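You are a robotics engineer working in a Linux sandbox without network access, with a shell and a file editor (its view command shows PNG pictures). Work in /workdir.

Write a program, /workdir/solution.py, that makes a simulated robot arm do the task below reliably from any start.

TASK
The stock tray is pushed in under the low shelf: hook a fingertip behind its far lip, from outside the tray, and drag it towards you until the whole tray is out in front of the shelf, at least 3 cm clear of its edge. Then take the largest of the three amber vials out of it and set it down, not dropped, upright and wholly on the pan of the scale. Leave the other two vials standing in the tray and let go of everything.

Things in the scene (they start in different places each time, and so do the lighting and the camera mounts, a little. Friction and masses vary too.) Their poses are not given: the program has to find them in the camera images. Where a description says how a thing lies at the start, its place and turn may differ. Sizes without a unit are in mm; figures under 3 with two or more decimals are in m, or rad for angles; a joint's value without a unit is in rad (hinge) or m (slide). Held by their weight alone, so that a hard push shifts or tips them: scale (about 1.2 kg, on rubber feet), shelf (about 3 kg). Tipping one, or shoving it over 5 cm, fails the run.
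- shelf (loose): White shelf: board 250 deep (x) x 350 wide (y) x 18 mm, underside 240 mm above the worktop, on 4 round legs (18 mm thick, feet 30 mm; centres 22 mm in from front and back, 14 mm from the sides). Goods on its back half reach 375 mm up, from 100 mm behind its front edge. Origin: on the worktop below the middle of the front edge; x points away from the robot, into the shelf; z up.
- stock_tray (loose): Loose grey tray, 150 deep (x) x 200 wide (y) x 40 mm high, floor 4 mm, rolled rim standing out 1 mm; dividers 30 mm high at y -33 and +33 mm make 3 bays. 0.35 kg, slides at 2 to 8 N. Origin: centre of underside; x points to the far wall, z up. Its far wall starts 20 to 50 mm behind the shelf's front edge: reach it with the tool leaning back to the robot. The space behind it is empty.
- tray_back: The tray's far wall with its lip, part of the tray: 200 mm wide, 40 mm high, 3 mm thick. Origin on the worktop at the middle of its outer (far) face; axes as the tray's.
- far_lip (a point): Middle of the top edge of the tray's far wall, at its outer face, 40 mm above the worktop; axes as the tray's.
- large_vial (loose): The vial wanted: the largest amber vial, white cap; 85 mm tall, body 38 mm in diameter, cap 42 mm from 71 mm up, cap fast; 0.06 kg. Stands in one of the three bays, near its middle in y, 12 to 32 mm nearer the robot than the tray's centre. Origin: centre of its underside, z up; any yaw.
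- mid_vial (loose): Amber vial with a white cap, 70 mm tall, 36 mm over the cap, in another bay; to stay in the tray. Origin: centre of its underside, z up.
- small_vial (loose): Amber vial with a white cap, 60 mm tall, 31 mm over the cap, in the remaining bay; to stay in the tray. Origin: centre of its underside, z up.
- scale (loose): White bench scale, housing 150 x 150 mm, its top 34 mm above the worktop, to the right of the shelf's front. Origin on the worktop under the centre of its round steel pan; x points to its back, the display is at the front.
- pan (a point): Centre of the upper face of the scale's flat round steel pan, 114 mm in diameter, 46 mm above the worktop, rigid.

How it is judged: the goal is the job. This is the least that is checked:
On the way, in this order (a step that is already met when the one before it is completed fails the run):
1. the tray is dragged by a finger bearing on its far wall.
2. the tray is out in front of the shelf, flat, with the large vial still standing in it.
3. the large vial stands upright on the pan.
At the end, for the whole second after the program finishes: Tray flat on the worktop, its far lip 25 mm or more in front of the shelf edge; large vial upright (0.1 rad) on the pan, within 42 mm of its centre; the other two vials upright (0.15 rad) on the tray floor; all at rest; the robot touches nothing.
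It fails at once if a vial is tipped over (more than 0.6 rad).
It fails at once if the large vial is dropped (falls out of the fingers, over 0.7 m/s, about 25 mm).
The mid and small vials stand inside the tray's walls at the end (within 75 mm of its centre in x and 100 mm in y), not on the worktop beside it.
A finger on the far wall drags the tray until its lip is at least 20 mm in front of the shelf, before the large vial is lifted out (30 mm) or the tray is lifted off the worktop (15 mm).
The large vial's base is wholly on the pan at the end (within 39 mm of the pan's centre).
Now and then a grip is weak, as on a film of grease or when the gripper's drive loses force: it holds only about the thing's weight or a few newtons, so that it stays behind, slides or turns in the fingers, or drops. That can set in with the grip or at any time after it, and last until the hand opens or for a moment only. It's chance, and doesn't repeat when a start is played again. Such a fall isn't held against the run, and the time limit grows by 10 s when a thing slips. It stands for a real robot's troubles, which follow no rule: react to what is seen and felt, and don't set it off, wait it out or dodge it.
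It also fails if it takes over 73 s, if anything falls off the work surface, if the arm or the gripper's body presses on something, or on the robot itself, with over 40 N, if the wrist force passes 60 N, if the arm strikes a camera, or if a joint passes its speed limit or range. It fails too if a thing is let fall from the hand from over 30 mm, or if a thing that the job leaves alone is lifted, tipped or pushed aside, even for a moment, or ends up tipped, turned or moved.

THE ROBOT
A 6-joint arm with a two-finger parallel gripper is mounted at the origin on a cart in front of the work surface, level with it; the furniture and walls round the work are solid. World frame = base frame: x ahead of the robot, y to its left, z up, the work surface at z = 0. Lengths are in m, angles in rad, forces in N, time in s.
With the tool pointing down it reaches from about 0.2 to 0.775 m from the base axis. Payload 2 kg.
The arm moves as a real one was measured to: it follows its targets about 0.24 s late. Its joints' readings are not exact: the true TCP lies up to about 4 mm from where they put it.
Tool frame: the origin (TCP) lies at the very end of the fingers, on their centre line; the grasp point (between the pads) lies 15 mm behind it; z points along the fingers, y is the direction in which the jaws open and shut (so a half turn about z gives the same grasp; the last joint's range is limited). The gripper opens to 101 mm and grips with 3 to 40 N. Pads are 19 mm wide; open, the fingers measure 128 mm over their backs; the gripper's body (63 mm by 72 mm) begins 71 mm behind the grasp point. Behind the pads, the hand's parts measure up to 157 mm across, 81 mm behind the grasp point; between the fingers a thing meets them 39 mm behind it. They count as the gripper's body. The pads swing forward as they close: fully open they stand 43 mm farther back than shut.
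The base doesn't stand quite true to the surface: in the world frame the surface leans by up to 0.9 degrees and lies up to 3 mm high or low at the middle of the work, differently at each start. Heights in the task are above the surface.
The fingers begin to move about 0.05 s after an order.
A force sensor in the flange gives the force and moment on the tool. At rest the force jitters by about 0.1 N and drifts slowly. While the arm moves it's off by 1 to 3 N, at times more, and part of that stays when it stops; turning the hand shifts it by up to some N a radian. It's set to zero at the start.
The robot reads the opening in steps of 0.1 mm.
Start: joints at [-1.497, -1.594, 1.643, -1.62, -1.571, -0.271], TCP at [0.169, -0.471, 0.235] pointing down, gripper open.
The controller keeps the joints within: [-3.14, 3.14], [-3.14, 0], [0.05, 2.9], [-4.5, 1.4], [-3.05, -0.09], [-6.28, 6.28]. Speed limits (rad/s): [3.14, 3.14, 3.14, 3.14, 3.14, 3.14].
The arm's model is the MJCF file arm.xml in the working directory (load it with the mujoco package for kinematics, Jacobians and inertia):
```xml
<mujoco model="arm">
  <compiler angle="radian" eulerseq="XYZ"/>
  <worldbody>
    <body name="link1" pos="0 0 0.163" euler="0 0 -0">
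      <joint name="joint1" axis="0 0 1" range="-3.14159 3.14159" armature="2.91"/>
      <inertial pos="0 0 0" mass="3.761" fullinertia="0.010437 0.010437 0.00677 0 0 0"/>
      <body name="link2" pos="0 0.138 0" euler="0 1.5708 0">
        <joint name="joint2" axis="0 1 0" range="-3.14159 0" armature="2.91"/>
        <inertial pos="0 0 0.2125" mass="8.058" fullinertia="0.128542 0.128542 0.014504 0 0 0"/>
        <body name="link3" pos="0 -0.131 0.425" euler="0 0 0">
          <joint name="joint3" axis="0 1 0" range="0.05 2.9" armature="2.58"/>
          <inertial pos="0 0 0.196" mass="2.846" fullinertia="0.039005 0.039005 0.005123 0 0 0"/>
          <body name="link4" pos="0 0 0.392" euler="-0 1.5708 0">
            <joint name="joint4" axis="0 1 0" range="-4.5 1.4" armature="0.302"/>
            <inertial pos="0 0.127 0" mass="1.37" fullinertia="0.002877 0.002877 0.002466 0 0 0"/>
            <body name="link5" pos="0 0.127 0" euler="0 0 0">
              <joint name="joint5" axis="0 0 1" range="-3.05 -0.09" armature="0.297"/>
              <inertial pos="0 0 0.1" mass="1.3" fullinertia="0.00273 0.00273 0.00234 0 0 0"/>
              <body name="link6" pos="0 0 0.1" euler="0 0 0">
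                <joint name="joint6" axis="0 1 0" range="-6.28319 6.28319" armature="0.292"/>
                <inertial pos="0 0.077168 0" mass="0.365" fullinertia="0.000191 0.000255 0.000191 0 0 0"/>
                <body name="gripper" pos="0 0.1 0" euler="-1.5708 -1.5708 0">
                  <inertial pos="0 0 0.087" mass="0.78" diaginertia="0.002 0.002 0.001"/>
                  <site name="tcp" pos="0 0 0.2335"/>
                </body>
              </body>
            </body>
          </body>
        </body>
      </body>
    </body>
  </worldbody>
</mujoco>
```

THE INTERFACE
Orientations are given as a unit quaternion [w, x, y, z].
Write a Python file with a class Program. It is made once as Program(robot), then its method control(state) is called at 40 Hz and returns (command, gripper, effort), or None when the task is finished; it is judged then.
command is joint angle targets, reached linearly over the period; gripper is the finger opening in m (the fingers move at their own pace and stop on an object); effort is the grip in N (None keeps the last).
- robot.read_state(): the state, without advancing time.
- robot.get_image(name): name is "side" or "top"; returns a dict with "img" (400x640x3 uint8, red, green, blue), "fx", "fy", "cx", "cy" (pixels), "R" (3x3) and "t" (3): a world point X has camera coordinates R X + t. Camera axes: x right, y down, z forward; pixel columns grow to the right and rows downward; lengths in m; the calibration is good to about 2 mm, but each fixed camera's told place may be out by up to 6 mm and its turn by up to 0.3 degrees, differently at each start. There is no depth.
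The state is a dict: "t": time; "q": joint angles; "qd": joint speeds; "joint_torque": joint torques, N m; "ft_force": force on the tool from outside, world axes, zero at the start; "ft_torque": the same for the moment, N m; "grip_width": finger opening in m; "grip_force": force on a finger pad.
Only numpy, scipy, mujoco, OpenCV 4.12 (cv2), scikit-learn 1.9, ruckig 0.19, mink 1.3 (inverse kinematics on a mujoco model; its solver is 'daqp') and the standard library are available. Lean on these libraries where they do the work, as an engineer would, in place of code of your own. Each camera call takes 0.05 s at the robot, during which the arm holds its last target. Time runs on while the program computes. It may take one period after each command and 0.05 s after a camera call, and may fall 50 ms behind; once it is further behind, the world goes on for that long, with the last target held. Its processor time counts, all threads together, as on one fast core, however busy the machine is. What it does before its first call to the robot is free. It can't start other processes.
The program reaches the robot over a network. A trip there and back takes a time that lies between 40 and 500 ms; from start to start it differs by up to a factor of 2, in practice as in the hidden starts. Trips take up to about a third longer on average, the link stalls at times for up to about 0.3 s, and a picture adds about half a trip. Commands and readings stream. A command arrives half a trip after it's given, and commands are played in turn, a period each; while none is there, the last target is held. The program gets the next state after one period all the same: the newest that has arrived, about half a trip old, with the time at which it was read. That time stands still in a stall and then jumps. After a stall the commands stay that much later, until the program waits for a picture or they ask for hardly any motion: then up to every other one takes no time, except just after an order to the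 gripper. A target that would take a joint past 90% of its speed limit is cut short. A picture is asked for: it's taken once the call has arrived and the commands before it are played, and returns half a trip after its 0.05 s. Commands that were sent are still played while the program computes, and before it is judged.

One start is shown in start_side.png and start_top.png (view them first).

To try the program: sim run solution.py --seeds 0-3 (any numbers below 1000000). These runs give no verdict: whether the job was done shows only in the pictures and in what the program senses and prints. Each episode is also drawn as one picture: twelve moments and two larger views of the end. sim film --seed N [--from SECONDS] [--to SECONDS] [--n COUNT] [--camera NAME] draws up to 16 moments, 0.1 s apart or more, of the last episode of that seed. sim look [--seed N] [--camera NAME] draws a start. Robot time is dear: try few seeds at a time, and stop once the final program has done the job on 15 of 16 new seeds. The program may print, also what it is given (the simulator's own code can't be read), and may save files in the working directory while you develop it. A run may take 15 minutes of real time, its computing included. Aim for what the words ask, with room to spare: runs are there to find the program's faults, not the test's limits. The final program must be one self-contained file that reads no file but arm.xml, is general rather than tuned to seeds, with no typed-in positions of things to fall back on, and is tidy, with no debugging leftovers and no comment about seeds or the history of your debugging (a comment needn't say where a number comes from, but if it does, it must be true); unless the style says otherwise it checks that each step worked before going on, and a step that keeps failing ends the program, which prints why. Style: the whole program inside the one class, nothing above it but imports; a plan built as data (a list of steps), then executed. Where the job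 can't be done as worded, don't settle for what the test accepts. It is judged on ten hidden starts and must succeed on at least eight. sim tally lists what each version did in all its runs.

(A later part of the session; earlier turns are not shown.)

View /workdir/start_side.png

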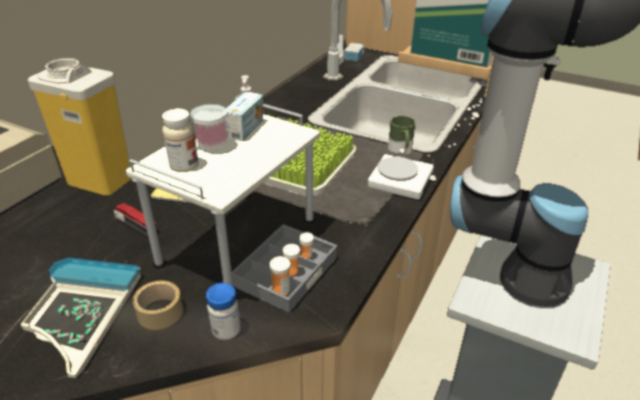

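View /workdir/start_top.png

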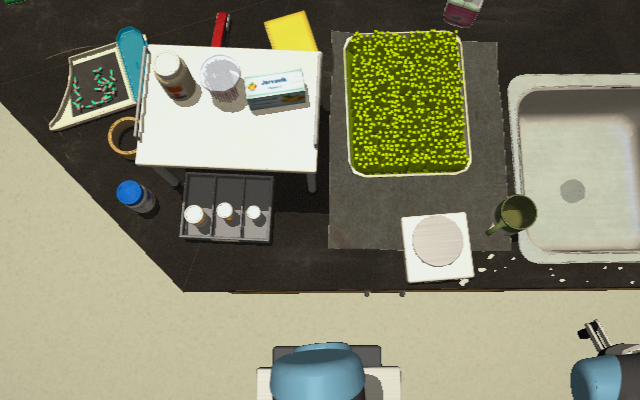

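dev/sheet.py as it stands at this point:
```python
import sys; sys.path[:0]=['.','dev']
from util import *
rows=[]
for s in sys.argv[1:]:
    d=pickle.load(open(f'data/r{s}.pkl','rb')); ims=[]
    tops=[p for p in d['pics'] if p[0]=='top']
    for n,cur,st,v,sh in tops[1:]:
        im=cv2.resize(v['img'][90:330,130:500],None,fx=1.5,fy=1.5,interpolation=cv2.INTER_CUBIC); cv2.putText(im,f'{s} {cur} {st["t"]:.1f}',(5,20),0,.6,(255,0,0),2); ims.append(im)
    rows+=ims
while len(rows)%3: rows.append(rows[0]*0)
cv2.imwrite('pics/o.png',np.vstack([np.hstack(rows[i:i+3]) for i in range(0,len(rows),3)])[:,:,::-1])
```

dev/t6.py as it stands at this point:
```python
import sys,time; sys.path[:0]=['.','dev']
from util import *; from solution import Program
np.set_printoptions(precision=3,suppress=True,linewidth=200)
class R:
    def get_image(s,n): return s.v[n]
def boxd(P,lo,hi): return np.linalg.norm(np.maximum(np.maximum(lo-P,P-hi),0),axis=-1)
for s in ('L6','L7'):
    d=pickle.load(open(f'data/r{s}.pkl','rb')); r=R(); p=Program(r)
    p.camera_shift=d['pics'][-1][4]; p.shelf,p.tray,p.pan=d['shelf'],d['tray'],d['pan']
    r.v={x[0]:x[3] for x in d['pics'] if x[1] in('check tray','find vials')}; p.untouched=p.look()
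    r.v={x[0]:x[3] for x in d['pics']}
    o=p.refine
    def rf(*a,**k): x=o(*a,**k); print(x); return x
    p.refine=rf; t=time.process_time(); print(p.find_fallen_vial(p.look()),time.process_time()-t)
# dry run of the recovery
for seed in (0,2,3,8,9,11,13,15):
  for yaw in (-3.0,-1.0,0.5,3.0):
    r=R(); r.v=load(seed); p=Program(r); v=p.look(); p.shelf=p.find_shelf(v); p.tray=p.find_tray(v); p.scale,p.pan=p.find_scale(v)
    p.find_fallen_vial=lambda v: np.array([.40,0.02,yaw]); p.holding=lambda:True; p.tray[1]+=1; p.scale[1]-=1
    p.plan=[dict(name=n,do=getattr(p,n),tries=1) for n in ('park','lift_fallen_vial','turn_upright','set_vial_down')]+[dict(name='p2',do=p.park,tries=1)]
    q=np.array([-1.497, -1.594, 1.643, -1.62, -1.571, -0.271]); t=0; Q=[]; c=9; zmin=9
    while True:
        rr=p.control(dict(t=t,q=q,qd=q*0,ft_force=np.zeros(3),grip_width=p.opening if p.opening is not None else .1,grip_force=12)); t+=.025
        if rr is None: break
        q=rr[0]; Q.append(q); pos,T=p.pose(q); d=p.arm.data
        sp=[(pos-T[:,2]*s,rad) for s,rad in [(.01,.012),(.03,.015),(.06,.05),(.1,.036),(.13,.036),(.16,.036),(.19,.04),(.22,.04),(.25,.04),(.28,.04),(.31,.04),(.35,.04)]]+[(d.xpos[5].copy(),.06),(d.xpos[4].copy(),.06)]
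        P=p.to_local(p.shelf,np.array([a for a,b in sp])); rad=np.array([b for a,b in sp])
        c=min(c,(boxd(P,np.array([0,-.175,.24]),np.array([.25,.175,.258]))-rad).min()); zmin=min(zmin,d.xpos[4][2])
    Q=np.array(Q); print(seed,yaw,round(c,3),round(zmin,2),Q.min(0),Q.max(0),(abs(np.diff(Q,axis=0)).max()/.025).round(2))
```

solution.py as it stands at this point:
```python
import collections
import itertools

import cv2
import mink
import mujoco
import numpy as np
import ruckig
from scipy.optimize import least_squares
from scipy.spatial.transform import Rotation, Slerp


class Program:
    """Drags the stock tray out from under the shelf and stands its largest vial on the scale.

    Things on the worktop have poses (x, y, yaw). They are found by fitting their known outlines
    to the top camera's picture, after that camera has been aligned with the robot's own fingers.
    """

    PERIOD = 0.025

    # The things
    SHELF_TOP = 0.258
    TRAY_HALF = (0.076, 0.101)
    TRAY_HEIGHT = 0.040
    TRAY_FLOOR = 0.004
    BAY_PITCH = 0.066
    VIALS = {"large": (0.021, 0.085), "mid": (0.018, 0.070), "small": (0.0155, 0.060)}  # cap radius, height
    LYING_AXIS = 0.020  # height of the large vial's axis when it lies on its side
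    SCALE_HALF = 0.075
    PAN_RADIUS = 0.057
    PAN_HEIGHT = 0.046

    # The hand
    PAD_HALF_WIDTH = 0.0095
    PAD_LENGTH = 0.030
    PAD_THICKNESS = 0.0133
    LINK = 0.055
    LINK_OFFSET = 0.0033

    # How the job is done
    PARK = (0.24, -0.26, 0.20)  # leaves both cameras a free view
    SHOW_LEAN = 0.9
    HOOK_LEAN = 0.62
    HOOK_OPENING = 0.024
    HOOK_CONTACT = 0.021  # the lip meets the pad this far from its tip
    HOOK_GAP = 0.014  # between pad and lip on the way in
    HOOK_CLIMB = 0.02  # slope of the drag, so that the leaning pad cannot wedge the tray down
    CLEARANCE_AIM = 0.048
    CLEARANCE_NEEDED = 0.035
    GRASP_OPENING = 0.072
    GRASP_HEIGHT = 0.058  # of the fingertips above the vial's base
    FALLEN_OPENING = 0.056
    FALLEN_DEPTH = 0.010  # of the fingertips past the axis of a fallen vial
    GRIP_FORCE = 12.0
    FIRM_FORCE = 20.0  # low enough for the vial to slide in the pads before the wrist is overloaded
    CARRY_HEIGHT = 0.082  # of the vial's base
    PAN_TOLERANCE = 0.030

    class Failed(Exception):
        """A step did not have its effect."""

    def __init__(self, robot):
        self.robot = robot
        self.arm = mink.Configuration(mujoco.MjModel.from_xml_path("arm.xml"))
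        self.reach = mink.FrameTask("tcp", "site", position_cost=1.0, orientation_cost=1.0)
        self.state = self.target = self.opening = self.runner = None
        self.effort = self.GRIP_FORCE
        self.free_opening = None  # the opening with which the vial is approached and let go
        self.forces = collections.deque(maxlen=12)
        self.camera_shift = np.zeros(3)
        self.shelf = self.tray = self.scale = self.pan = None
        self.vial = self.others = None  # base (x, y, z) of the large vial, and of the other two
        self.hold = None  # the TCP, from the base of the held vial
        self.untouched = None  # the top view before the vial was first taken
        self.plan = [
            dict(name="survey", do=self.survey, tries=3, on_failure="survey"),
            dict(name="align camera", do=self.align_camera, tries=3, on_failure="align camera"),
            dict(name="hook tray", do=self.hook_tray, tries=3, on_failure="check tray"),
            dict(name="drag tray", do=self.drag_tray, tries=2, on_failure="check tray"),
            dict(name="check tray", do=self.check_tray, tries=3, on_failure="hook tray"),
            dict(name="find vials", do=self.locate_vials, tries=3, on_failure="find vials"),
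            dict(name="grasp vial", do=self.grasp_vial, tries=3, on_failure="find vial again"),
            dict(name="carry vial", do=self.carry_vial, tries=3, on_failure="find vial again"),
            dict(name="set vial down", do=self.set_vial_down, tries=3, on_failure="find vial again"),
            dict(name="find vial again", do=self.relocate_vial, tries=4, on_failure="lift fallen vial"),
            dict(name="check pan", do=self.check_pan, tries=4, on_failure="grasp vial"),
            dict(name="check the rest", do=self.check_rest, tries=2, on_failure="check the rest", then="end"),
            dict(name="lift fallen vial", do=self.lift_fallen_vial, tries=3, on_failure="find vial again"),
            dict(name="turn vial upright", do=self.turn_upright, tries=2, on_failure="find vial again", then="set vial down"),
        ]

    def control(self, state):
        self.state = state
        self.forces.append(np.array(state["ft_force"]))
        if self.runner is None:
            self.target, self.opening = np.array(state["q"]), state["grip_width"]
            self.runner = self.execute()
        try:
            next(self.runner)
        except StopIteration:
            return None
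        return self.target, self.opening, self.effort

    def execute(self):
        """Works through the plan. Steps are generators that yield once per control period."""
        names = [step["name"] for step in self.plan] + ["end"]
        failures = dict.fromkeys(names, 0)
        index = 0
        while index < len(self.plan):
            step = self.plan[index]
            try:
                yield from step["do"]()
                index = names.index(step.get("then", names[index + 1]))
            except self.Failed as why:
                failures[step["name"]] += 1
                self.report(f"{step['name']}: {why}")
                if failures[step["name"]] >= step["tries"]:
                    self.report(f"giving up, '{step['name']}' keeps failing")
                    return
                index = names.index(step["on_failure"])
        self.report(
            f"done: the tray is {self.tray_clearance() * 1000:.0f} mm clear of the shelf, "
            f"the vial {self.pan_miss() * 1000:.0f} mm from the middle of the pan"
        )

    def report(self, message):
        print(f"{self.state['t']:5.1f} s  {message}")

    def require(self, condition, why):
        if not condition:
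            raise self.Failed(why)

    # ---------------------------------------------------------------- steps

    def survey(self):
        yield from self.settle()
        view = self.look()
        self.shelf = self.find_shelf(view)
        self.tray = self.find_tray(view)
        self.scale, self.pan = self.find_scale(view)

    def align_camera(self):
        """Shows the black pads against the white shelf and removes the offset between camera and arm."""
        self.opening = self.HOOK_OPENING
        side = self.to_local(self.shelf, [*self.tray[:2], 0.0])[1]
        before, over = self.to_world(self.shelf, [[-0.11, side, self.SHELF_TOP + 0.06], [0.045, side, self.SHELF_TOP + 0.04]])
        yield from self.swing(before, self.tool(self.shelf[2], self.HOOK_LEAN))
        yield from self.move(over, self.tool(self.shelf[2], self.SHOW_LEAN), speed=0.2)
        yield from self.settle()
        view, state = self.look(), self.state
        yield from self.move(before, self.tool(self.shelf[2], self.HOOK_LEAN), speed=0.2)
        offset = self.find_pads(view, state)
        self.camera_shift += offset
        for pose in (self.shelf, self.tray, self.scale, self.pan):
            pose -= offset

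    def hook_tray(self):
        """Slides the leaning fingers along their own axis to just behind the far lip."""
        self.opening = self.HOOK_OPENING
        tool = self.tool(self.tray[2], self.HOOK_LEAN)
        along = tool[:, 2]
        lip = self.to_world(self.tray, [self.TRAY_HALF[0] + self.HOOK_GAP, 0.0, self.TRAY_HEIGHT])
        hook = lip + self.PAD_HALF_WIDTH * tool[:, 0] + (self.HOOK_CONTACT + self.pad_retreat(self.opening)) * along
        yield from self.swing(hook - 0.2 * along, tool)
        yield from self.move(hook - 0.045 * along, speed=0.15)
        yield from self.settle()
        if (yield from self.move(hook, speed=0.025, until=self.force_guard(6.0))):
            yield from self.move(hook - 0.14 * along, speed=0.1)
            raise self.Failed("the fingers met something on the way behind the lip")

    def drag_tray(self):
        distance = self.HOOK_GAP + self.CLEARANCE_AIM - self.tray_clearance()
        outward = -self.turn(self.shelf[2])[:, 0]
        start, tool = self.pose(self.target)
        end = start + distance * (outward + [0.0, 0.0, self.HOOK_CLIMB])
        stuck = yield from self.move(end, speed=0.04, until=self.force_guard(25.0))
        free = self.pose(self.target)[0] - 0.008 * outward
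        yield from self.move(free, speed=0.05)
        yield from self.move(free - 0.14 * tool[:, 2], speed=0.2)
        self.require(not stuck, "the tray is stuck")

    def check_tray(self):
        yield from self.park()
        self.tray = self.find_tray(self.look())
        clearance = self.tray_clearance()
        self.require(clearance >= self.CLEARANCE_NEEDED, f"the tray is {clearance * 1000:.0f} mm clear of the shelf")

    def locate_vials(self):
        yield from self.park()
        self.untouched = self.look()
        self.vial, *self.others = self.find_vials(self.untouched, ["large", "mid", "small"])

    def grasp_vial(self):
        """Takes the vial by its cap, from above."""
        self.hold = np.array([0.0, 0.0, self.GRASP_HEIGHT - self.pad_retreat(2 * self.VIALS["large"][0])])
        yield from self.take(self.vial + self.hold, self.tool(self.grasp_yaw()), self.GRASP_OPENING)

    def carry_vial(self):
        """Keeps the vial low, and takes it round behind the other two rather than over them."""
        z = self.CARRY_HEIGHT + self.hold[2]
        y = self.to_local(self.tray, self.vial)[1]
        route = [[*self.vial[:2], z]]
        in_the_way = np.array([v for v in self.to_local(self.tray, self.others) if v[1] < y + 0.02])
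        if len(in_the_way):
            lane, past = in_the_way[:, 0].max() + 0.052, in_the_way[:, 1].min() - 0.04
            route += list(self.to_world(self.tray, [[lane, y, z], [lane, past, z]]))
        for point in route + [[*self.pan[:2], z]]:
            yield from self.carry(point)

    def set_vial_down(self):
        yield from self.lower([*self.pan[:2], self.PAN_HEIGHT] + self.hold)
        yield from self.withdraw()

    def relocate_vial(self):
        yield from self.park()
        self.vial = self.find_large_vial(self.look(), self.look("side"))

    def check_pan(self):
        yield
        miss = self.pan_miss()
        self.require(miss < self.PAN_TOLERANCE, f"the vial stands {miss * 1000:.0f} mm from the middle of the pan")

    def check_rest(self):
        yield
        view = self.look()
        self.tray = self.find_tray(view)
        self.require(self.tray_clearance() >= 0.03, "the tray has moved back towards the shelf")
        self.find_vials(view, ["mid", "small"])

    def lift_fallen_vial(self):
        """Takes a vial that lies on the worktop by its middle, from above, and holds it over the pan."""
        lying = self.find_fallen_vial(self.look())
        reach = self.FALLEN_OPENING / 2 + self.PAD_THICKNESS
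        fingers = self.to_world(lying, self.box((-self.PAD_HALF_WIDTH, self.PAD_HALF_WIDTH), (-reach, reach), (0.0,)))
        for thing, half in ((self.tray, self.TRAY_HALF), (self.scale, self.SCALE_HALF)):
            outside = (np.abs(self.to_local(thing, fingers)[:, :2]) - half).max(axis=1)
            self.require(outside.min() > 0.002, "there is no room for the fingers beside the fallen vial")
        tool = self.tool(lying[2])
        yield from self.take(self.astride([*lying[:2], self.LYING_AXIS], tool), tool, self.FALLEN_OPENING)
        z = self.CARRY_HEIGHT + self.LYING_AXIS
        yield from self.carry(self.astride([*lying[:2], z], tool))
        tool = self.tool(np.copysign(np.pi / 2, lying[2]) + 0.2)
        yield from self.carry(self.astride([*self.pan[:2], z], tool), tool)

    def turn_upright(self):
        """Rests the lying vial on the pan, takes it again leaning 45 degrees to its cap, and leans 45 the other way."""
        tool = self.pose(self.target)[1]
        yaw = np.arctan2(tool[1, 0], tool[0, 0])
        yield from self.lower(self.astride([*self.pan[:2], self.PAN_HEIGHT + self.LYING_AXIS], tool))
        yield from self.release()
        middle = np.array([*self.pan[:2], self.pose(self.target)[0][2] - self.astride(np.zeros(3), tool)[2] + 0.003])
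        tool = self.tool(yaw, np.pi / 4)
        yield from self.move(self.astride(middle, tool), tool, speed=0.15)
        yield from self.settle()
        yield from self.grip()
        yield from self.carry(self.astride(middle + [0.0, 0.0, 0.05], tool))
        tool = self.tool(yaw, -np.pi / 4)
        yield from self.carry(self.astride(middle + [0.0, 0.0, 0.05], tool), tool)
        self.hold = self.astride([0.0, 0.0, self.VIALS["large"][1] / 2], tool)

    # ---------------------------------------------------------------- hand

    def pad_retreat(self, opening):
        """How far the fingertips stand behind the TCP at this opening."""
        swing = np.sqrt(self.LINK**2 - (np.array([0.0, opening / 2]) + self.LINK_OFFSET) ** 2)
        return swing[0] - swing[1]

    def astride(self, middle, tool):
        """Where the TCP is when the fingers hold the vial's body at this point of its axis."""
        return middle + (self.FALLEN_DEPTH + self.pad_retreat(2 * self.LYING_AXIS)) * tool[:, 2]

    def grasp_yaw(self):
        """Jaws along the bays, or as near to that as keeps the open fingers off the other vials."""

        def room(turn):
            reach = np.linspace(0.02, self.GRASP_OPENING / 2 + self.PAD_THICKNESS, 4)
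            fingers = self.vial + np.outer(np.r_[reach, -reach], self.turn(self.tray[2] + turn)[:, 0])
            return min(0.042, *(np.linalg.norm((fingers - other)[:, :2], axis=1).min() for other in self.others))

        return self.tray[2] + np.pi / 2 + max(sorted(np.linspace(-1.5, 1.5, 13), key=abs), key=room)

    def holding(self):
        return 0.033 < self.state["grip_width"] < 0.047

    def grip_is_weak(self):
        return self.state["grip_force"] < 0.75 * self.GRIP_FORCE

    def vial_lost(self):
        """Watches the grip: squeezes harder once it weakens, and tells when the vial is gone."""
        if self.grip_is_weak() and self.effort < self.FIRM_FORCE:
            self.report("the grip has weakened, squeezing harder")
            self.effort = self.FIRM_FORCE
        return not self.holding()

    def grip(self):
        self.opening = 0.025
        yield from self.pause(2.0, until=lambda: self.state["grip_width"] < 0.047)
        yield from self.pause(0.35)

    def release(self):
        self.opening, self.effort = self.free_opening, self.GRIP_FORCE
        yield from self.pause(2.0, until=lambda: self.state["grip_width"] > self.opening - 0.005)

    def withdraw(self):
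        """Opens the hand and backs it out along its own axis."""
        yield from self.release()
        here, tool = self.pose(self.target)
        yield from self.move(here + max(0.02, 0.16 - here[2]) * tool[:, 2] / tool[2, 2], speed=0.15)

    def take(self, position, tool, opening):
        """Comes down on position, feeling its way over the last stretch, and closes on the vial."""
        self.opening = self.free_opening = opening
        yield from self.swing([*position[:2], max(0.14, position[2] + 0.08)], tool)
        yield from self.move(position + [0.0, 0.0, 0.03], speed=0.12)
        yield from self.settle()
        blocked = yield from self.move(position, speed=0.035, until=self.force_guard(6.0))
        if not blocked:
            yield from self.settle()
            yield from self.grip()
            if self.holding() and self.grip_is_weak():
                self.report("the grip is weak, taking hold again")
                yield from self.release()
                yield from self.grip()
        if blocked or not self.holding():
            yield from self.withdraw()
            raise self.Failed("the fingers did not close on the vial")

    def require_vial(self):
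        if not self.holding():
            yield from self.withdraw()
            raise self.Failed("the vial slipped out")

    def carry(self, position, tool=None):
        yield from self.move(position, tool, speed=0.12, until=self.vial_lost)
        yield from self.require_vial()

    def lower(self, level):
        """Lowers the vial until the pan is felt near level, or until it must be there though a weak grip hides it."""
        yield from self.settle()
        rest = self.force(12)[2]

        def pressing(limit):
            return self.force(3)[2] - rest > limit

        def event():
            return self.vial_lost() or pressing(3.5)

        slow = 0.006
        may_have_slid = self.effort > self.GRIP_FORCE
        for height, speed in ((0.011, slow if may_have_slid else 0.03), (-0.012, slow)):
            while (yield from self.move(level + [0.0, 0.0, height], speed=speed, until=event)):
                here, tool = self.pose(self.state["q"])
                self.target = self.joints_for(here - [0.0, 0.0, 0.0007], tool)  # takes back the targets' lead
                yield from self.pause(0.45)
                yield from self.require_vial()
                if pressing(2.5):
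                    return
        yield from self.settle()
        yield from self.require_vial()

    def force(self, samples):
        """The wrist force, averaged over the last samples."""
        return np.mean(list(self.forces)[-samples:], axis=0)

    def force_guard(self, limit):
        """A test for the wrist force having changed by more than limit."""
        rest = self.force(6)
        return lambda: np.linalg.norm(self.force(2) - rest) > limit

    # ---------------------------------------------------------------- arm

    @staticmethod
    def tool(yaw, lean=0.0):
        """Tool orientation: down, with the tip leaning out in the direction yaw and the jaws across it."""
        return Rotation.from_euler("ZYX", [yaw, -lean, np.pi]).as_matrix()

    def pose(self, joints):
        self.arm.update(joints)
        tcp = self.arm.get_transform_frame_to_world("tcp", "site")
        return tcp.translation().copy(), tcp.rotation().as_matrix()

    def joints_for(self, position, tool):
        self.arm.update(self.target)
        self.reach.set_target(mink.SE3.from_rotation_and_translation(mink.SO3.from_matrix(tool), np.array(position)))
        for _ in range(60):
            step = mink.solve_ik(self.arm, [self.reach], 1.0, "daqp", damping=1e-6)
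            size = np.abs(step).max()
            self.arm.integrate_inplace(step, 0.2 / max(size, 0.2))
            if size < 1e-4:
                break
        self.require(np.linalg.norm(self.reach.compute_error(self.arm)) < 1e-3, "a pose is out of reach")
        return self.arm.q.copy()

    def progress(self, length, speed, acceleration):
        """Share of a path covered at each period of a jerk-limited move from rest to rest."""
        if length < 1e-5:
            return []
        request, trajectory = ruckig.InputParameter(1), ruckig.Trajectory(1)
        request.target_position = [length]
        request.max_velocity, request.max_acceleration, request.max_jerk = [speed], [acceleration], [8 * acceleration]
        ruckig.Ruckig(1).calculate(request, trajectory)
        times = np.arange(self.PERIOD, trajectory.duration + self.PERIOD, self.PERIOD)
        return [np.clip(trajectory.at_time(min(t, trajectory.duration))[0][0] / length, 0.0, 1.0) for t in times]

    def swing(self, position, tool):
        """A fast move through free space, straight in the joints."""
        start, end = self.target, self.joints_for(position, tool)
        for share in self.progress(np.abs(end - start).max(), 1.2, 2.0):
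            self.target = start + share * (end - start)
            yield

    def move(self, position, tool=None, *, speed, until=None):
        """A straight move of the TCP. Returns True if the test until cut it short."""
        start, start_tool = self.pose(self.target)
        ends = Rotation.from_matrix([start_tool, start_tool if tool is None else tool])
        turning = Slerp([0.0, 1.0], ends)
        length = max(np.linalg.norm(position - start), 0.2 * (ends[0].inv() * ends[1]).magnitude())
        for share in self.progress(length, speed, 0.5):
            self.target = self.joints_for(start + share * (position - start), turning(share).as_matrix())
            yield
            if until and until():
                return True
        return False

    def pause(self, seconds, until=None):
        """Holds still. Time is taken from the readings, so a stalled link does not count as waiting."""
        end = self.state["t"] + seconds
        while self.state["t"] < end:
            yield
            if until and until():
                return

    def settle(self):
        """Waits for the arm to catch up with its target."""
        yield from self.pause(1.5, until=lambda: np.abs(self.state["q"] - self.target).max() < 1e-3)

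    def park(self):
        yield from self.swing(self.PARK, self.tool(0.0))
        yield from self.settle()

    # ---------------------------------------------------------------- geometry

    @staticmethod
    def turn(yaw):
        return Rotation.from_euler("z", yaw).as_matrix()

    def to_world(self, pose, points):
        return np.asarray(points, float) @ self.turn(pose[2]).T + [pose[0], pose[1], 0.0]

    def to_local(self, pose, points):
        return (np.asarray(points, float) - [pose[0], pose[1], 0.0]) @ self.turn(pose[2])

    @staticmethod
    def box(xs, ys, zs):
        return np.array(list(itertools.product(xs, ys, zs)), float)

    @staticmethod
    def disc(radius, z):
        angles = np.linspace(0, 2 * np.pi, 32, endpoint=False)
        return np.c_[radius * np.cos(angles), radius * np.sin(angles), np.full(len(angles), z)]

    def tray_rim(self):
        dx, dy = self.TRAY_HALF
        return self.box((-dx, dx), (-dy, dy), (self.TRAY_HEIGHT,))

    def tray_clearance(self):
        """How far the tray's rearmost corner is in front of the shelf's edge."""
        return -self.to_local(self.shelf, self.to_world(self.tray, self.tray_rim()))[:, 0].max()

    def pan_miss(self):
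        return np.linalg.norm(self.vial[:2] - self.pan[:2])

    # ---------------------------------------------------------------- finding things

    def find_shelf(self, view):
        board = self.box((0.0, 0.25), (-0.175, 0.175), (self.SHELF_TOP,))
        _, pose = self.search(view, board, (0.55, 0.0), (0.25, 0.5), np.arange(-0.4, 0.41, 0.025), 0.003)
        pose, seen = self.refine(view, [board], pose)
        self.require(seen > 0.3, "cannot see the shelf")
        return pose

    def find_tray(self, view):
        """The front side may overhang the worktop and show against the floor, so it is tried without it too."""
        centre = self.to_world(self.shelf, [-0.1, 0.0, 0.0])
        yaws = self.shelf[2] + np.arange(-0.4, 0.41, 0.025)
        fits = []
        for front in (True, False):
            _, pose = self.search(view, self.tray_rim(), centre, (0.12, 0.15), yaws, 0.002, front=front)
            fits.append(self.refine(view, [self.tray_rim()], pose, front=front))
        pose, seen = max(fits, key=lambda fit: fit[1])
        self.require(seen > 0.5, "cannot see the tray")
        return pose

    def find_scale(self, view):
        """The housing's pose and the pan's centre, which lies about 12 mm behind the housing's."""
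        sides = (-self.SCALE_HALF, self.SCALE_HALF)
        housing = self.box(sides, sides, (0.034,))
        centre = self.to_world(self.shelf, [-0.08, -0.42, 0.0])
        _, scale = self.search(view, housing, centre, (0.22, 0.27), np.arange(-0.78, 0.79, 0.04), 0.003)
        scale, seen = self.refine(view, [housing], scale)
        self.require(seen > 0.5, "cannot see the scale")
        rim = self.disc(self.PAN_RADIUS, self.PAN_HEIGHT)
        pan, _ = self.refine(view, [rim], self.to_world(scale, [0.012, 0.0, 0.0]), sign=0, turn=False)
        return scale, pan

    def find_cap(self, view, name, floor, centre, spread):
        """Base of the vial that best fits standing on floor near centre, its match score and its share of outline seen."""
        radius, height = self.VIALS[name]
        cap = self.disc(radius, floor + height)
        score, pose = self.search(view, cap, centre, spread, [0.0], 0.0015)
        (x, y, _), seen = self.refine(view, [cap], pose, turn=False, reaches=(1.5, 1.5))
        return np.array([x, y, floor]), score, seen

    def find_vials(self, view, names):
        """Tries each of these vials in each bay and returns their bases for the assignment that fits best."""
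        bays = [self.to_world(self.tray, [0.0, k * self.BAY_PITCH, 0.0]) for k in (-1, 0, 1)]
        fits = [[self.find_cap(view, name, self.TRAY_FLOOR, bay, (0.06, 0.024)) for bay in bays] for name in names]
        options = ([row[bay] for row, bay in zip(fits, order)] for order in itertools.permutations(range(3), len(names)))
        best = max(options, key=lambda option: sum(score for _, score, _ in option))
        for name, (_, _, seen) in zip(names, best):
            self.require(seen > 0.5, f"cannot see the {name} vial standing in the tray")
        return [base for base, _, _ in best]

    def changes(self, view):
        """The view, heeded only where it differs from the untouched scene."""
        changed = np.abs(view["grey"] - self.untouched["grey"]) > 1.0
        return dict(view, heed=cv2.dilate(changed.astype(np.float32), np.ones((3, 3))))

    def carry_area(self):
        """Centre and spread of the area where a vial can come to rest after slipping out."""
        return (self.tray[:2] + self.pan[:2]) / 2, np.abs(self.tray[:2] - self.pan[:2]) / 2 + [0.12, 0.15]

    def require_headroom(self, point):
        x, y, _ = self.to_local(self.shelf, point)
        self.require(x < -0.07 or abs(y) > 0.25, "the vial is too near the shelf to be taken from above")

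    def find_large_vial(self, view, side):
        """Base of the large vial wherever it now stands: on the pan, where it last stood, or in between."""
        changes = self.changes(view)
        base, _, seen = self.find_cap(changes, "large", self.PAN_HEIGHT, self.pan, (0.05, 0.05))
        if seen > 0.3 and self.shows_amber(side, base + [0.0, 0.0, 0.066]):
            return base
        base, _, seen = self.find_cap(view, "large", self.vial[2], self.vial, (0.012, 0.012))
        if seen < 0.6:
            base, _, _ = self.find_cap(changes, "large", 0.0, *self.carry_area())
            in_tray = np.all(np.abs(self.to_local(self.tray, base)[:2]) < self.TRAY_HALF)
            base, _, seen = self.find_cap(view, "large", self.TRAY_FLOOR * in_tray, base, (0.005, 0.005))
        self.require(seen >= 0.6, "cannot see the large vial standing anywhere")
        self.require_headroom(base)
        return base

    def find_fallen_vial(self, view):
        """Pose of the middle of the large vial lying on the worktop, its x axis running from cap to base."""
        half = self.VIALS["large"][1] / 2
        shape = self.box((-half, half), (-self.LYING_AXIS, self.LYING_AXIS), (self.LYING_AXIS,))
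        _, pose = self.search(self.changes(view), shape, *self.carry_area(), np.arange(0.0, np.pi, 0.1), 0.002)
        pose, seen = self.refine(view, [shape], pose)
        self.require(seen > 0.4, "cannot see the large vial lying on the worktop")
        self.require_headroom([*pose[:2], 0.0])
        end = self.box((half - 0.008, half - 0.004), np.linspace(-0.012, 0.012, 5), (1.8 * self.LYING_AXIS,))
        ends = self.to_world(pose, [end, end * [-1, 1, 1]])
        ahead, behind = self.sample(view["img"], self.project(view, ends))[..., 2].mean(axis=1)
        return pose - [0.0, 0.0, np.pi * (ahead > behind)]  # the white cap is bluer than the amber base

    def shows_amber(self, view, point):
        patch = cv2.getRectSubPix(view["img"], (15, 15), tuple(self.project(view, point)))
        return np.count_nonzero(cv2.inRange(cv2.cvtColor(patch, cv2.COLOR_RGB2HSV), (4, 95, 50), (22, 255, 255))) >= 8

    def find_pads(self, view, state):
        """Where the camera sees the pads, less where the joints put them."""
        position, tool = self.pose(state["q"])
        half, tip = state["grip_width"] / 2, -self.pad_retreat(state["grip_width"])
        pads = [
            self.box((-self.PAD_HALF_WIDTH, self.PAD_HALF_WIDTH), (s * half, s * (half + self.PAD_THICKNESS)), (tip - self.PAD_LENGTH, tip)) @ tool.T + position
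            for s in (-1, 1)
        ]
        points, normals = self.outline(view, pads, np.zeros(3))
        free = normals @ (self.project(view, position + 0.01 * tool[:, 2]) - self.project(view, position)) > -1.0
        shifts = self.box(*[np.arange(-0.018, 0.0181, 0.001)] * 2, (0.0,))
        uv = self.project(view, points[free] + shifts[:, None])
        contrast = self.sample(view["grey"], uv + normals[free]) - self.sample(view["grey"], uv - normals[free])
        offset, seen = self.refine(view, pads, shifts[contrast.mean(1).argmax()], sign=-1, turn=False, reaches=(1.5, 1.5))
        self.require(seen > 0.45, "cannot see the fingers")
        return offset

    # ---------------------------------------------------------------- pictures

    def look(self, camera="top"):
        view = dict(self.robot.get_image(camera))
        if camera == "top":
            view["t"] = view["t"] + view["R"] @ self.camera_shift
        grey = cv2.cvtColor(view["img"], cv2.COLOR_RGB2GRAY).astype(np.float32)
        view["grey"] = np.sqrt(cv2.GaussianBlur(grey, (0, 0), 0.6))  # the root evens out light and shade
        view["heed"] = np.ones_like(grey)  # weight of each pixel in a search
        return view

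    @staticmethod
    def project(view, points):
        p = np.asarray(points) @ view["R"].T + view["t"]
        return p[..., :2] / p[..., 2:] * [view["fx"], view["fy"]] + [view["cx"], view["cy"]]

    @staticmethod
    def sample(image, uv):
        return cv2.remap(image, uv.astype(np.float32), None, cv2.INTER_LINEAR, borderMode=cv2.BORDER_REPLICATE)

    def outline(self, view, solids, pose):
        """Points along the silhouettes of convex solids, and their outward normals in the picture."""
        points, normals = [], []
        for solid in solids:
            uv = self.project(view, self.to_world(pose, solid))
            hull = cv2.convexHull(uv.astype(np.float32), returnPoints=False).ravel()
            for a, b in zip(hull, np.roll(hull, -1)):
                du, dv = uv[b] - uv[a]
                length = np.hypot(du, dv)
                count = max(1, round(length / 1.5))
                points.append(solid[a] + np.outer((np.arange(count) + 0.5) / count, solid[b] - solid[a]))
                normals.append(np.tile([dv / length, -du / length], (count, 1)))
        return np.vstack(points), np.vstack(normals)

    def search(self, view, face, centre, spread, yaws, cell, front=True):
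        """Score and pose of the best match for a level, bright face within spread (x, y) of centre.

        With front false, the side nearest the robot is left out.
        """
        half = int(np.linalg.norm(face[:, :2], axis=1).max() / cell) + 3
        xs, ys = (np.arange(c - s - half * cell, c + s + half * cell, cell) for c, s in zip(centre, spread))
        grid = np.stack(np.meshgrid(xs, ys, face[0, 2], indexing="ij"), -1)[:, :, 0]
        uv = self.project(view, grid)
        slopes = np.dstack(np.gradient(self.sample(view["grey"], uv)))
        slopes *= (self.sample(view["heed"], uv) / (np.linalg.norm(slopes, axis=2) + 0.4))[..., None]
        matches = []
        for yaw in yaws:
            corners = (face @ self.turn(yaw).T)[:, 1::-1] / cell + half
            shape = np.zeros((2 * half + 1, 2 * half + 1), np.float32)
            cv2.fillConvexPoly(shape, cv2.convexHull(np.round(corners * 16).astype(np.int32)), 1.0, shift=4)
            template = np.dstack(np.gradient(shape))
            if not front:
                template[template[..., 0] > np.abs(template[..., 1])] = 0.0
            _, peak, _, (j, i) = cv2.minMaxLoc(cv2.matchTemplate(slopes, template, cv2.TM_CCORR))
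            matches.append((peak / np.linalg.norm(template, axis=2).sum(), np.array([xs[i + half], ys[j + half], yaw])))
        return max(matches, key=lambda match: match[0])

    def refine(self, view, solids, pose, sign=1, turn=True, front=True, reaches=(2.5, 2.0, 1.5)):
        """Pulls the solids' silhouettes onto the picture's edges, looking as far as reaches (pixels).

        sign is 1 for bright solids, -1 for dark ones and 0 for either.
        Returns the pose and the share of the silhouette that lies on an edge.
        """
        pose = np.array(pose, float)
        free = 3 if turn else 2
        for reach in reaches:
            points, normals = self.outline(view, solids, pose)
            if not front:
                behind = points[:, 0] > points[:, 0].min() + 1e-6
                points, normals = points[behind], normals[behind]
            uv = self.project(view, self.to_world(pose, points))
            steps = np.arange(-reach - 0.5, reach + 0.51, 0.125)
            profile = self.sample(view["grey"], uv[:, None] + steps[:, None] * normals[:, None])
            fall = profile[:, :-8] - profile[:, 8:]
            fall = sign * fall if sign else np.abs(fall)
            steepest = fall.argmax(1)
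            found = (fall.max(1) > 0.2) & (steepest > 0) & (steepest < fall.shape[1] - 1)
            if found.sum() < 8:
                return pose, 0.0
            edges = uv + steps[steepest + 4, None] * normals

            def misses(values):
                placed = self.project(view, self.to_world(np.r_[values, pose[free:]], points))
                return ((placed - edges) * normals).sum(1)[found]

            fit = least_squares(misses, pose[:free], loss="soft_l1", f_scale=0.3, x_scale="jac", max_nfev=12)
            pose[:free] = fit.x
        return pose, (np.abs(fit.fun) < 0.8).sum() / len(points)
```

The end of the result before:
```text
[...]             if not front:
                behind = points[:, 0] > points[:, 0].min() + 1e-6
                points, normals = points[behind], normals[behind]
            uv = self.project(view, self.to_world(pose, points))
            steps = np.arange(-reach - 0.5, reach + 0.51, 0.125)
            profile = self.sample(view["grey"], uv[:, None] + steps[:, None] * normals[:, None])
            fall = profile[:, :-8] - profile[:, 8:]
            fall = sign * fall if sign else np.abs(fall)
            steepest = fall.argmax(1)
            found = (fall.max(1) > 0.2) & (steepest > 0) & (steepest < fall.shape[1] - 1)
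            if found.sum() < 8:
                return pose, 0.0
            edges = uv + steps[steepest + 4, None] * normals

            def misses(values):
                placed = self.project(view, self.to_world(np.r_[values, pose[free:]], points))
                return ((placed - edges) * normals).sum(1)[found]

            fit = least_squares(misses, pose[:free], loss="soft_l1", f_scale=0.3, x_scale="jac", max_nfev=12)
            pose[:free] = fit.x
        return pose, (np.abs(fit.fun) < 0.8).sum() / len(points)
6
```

```bash
cd /workdir; python - <<'E'
t=open('solution.py').read()
def rep(a,b):
    global t
    assert t.count(a)==1,(a,t.count(a)); t=t.replace(a,b)
def between(a,b,new):
    global t
    i=t.index(a); j=t.index(b,i); t=t[:i]+new+t[j:]
between("    def find_tray","    def find_scale",'''    def find_tray(self, view):
        """Fits the rim without its front, which may overhang the worktop, or whole if the shelf hides its back."""
        centre = self.to_world(self.shelf, [-0.1, 0.0, 0.0])
        yaws = self.shelf[2] + np.arange(-0.4, 0.41, 0.025)
        for front, needed in ((False, 0.8), (True, 0.5)):
            _, pose = self.search(view, self.tray_rim(), centre, (0.12, 0.15), yaws, 0.002, front=front)
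            pose, seen = self.refine(view, [self.tray_rim()], pose, front=front)
            if seen > needed:
                return pose
        raise self.Failed("cannot see the tray")

''')
rep("board, (0.55, 0.0), (0.25, 0.5), np","board, *self.WORKSPACE, np")
rep('seen > 0.3, "cannot see the shelf"','seen > 0.25, "cannot see the shelf"')
rep("    PARK = (","    WORKSPACE = ((0.55, 0.0), (0.25, 0.5))  # centre and spread of the area searched for the shelf\n    PARK = (")
rep('''            dict(name="turn vial upright", do=self.turn_upright, tries=2, on_failure="find vial again", then="set vial down"),''',
'''            dict(name="upright", do=self.turn_upright, tries=2, on_failure="find vial again", then="set vial down"),''')
rep('''        before, over = self.to_world(self.shelf, [[-0.11, side, self.SHELF_TOP + 0.06], [0.045, side, self.SHELF_TOP + 0.04]])
''','''        before = self.to_world(self.shelf, [-0.11, side, self.SHELF_TOP + 0.06])
        over = self.to_world(self.shelf, [0.045, side, self.SHELF_TOP + 0.04])
''')
rep('''"""Base of the vial that best fits standing on floor near centre, its match score and its share of outline seen."""''','''"""Base, match score and share of outline seen for a vial standing at height floor near centre."""''')
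rep('''        options = ([row[bay] for row, bay in zip(fits, order)] for order in itertools.permutations(range(3), len(names)))
''','''        orders = itertools.permutations(range(len(bays)), len(names))
        options = ([row[bay] for row, bay in zip(fits, order)] for order in orders)
''')
between("        pads = [\n","        points, normals = self.outline(view, pads",'''        width, length = (-self.PAD_HALF_WIDTH, self.PAD_HALF_WIDTH), (tip - self.PAD_LENGTH, tip)
        pad = self.box(width, (half, half + self.PAD_THICKNESS), length)
        pads = [pad * [1, side, 1] @ tool.T + position for side in (-1, 1)]
''')
rep('''        free = normals @ (self.project(view, position + 0.01 * tool[:, 2]) - self.project(view, position)) > -1.0
''','''        tipward = self.project(view, position + 0.01 * tool[:, 2]) - self.project(view, position)
        free = normals @ tipward > -1.0  # not the ends that join the black links
''')
rep('''        offset, seen = self.refine(view, pads, shifts[contrast.mean(1).argmax()], sign=-1, turn=False, reaches=(1.5, 1.5))
''','''        offset = shifts[contrast.mean(1).argmax()]
        offset, seen = self.refine(view, pads, offset, sign=-1, turn=False, reaches=(1.5, 1.5))
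''')
rep('''        return pose - [0.0, 0.0, np.pi * (ahead > behind)]  # the white''','''        return pose - [0.0, 0.0, np.pi * (ahead > behind)]  # the white''')
rep('''        tool = self.tool(np.copysign(np.pi / 2, lying[2]) + 0.2)
''','''        tool = self.tool(np.copysign(np.pi / 2, lying[2]) + 0.2)  # the wrist can then lean past the shelf's front
''')
open('solution.py','w').write(t)
E
awk 'length>120' solution.py; sim run solution.py --seeds 100-107
```

```text
seed 100: ran (37.64 s, 0.85 s of it while the program computed)
  peaks (forces smoothed over 0.04 s; joint_speed as a share of its limit): {'wrist_N': 12.28, 'joint_speed': 0.38}
  printed:
     36.0 s  done: the tray is 46 mm clear of the shelf, the vial 2 mm from the middle of the pan
seed 101: ran (37.76 s, 0.84 s of it while the program computed)
  peaks (forces smoothed over 0.04 s; joint_speed as a share of its limit): {'wrist_N': 14.49, 'joint_speed': 0.38}
  printed:
     36.1 s  done: the tray is 44 mm clear of the shelf, the vial 2 mm from the middle of the pan
seed 102: ran (37.44 s, 0.84 s of it while the program computed)
  peaks (forces smoothed over 0.04 s; joint_speed as a share of its limit): {'wrist_N': 11.05, 'joint_speed': 0.38}
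  printed:
     35.9 s  done: the tray is 45 mm clear of the shelf, the vial 1 mm from the middle of the pan
seed 103: ran (35.88 s, 0.83 s of it while the program computed)
  peaks (forces smoothed over 0.04 s; joint_speed as a share of its limit): {'wrist_N': 13.61, 'joint_speed': 0.38}
  printed:
     34.3 s  done: the tray is 44 mm clear of the shelf, the vial 2 mm from the middle of the pan
seed 104: ran (39.72 s, 0.84 s of it while the program computed)
  peaks (forces smoothed over 0.04 s; joint_speed as a share of its limit): {'wrist_N': 14.32, 'joint_speed': 0.38}
  printed:
     38.1 s  done: the tray is 47 mm clear of the shelf, the vial 3 mm from the middle of the pan
seed 105: ran (38.45 s, 0.83 s of it while the program computed)
  peaks (forces smoothed over 0.04 s; joint_speed as a share of its limit): {'wrist_N': 13.27, 'joint_speed': 0.38}
  printed:
     36.8 s  done: the tray is 47 mm clear of the shelf, the vial 0 mm from the middle of the pan
seed 106: ran (40.58 s, 0.78 s of it while the program computed)
  peaks (forces smoothed over 0.04 s; joint_speed as a share of its limit): {'wrist_N': 18.18, 'joint_speed': 0.38}
  printed:
     39.0 s  done: the tray is 46 mm clear of the shelf, the vial 2 mm from the middle of the pan
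seed 107: ran (40.18 s, 0.82 s of it while the program computed)
  peaks (forces smoothed over 0.04 s; joint_speed as a share of its limit): {'wrist_N': 18.87, 'joint_speed': 0.38}
  printed:
     38.6 s  done: the tray is 44 mm clear of the shelf, the vial 2 mm from the middle of the pan
seed 100 drawn, picture: /workdir/pics/film_45_100.png
seed 101 drawn, picture: /workdir/pics/film_45_101.png
seed 102 drawn, picture: /workdir/pics/film_45_102.png
seed 103 drawn, picture: /workdir/pics/film_45_103.png
seed 104 drawn, picture: /workdir/pics/film_45_104.png
seed 105 drawn, picture: /workdir/pics/film_45_105.png
seed 106 drawn, picture: /workdir/pics/film_45_106.png
seed 107 drawn, picture: /workdir/pics/film_45_107.png
8 run
```

```bash
cd /workdir; sim run solution.py --seeds 108-115 | grep -v drawn; python - <<'E'
import cv2,glob,numpy as np
ims=[]
for s in range(100,116):
    im=cv2.imread(glob.glob(f'pics/film_*_{s}.png')[-1]); im=im[800:1080,680:1060].copy(); cv2.putText(im,str(s),(5,20),0,.7,(0,0,255),2); ims.append(im)
cv2.imwrite('pics/o.png',np.vstack([np.hstack(ims[i:i+4]) for i in range(0,16,4)]))
E
sim film --seed 106 --from 9.5 --to 16 --n 6
```

View /workdir/pics/o.png

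```text
seed 108: ran (40.26 s, 0.81 s of it while the program computed)
  peaks (forces smoothed over 0.04 s; joint_speed as a share of its limit): {'wrist_N': 13.47, 'joint_speed': 0.38}
  printed:
     38.6 s  done: the tray is 47 mm clear of the shelf, the vial 1 mm from the middle of the pan
seed 109: ran (35.92 s, 0.79 s of it while the program computed)
  peaks (forces smoothed over 0.04 s; joint_speed as a share of its limit): {'wrist_N': 13.82, 'joint_speed': 0.38}
  printed:
     34.4 s  done: the tray is 47 mm clear of the shelf, the vial 2 mm from the middle of the pan
seed 110: ran (38.34 s, 0.83 s of it while the program computed)
  peaks (forces smoothed over 0.04 s; joint_speed as a share of its limit): {'wrist_N': 15.09, 'joint_speed': 0.38}
  printed:
     36.7 s  done: the tray is 47 mm clear of the shelf, the vial 2 mm from the middle of the pan
seed 111: ran (38.93 s, 0.79 s of it while the program computed)
  peaks (forces smoothed over 0.04 s; joint_speed as a share of its limit): {'wrist_N': 15.4, 'joint_speed': 0.38}
  printed:
     37.3 s  done: the tray is 47 mm clear of the shelf, the vial 1 mm from the middle of the pan
seed 112: ran (37.83 s, 0.82 s of it while the program computed)
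  peaks (forces smoothed over 0.04 s; joint_speed as a share of its limit): {'wrist_N': 23.28, 'joint_speed': 0.38}
  printed:
     36.1 s  done: the tray is 44 mm clear of the shelf, the vial 2 mm from the middle of the pan
seed 113: ran (40.38 s, 0.75 s of it while the program computed)
  peaks (forces smoothed over 0.04 s; joint_speed as a share of its limit): {'wrist_N': 19.27, 'joint_speed': 0.38}
  printed:
     38.7 s  done: the tray is 48 mm clear of the shelf, the vial 1 mm from the middle of the pan
seed 114: ran (39.93 s, 0.74 s of it while the program computed)
  peaks (forces smoothed over 0.04 s; joint_speed as a share of its limit): {'wrist_N': 17.24, 'joint_speed': 0.38}
  printed:
     38.3 s  done: the tray is 46 mm clear of the shelf, the vial 4 mm from the middle of the pan
seed 115: ran (37.03 s, 0.82 s of it while the program computed)
  peaks (forces smoothed over 0.04 s; joint_speed as a share of its limit): {'wrist_N': 13.65, 'joint_speed': 0.38}
  printed:
     35.5 s  done: the tray is 45 mm clear of the shelf, the vial 0 mm from the middle of the pan
8 run
picture: /workdir/pics/part_2_106.png
```

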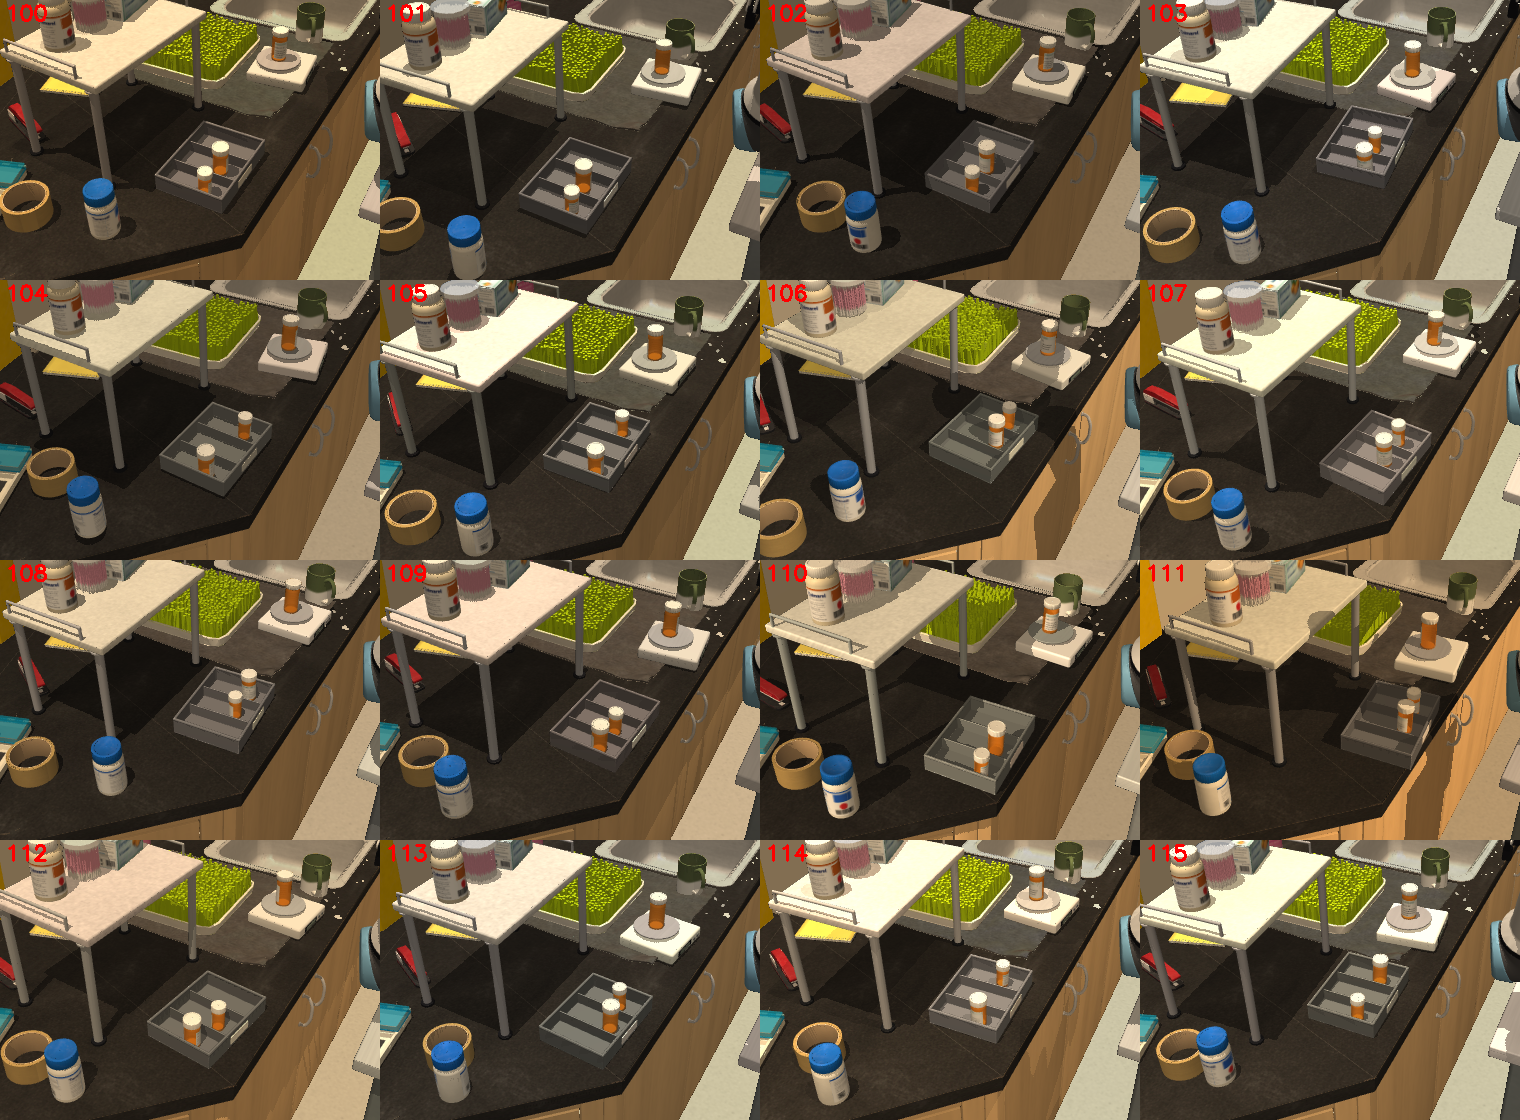

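View /workdir/pics/part_2_106.png

```bash
cd /workdir; sed -i 's/for seed in (0,2,3,8,9,11,13,15)/for seed in (3,)/; s/p.holding=lambda:True;/p.holding=lambda:True; p.vial=p.pan;/' dev/t6.py; python dev/t6.py | cut -c1-110; sim tally; grep -n -i -E "seed|debug|pickle|open\(" solution.py; rm -rf __pycache__
```

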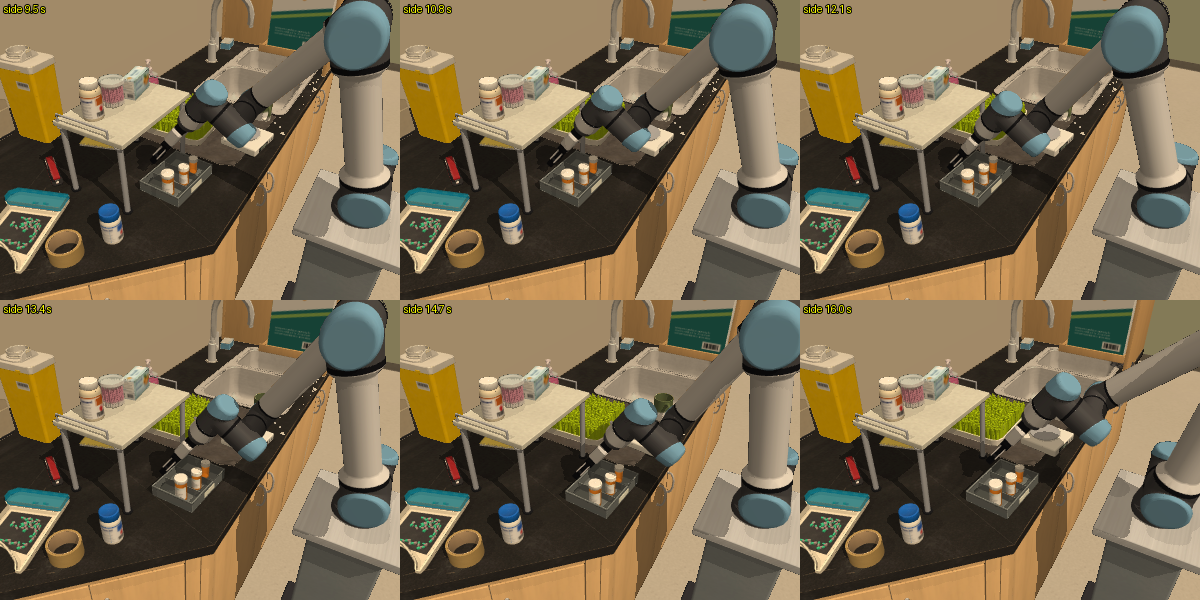

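```text
(array([ 0.396, -0.006,  0.45 ]), np.float64(0.7162162162162162))
[ 0.396 -0.006  0.45 ] 0.2001525660000001
(array([0.411, 0.044, 0.327]), np.float64(0.631578947368421))
[0.411 0.044 0.327] 0.20776628900000005
 30.9 s  done: the tray is -47 mm clear of the shelf, the vial 0 mm from the middle of the pan
3 -3.0 0.066 0.24 [-1.497 -1.967  1.158 -3.017 -2.263 -1.214] [-0.244 -1.007  2.425 -0.977 -1.252  2.709] 1.2
 28.2 s  done: the tray is -47 mm clear of the shelf, the vial 0 mm from the middle of the pan
3 -1.0 0.066 0.24 [-1.497 -1.967  1.158 -3.017 -2.263 -1.214] [-0.244 -1.007  2.425 -0.977 -1.252  0.978] 1.2
 27.6 s  done: the tray is -47 mm clear of the shelf, the vial 0 mm from the middle of the pan
3 0.5 0.066 0.26 [-1.497 -1.967  1.545 -2.942 -2.336 -2.805] [-0.002 -1.096  2.409 -1.237 -1.252 -0.271] 1.2
 28.5 s  done: the tray is -47 mm clear of the shelf, the vial 0 mm from the middle of the pan
3 3.0 0.066 0.26 [-1.497 -1.967  1.545 -2.942 -2.336 -3.291] [-0.002 -1.096  2.409 -1.237 -1.252 -0.271] 1.2
version 1, dev/cap.py: 2 runs, on seeds 0-1; peak wrist force 0 N, highest fall 0 mm, largest shift of a thing to be left alone 0 mm
version 2, dev/cap.py: 16 runs, on seeds 0-15; peak wrist force 0 N, highest fall 0 mm, largest shift of a thing to be left alone 0 mm
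version 3, dev/exp1.py: 1 runs, on seeds 1; peak wrist force 60 N, highest fall 0 mm, largest shift of a thing to be left alone 0 mm
version 4, dev/exp1.py: 1 runs, on seeds 1; peak wrist force 1 N, highest fall 0 mm, largest shift of a thing to be left alone 0 mm
version 5, dev/run.py: 4 runs, on seeds 0-3; peak wrist force 28 N, highest fall 0 mm, largest shift of a thing to be left alone 0 mm
version 6, dev/run.py: 8 runs, on seeds 8-15; peak wrist force 19 N, highest fall 0 mm, largest shift of a thing to be left alone 0 mm
version 7, dev/run.py: 1 runs, on seeds 4; peak wrist force 11 N, highest fall 0 mm, largest shift of a thing to be left alone 0 mm
version 8, dev/run.py: 2 runs, on seeds 6-7; peak wrist force 3 N, highest fall 54 mm, largest shift of a thing to be left alone 0 mm
version 9, dev/run.py: 2 runs, on seeds 6-7; peak wrist force 25 N, highest fall 46 mm, largest shift of a thing to be left alone 0 mm
version 10, solution.py as it stands: 16 runs, on seeds 100-115; peak wrist force 23 N, highest fall 0 mm, largest shift of a thing to be left alone 0 mm
```

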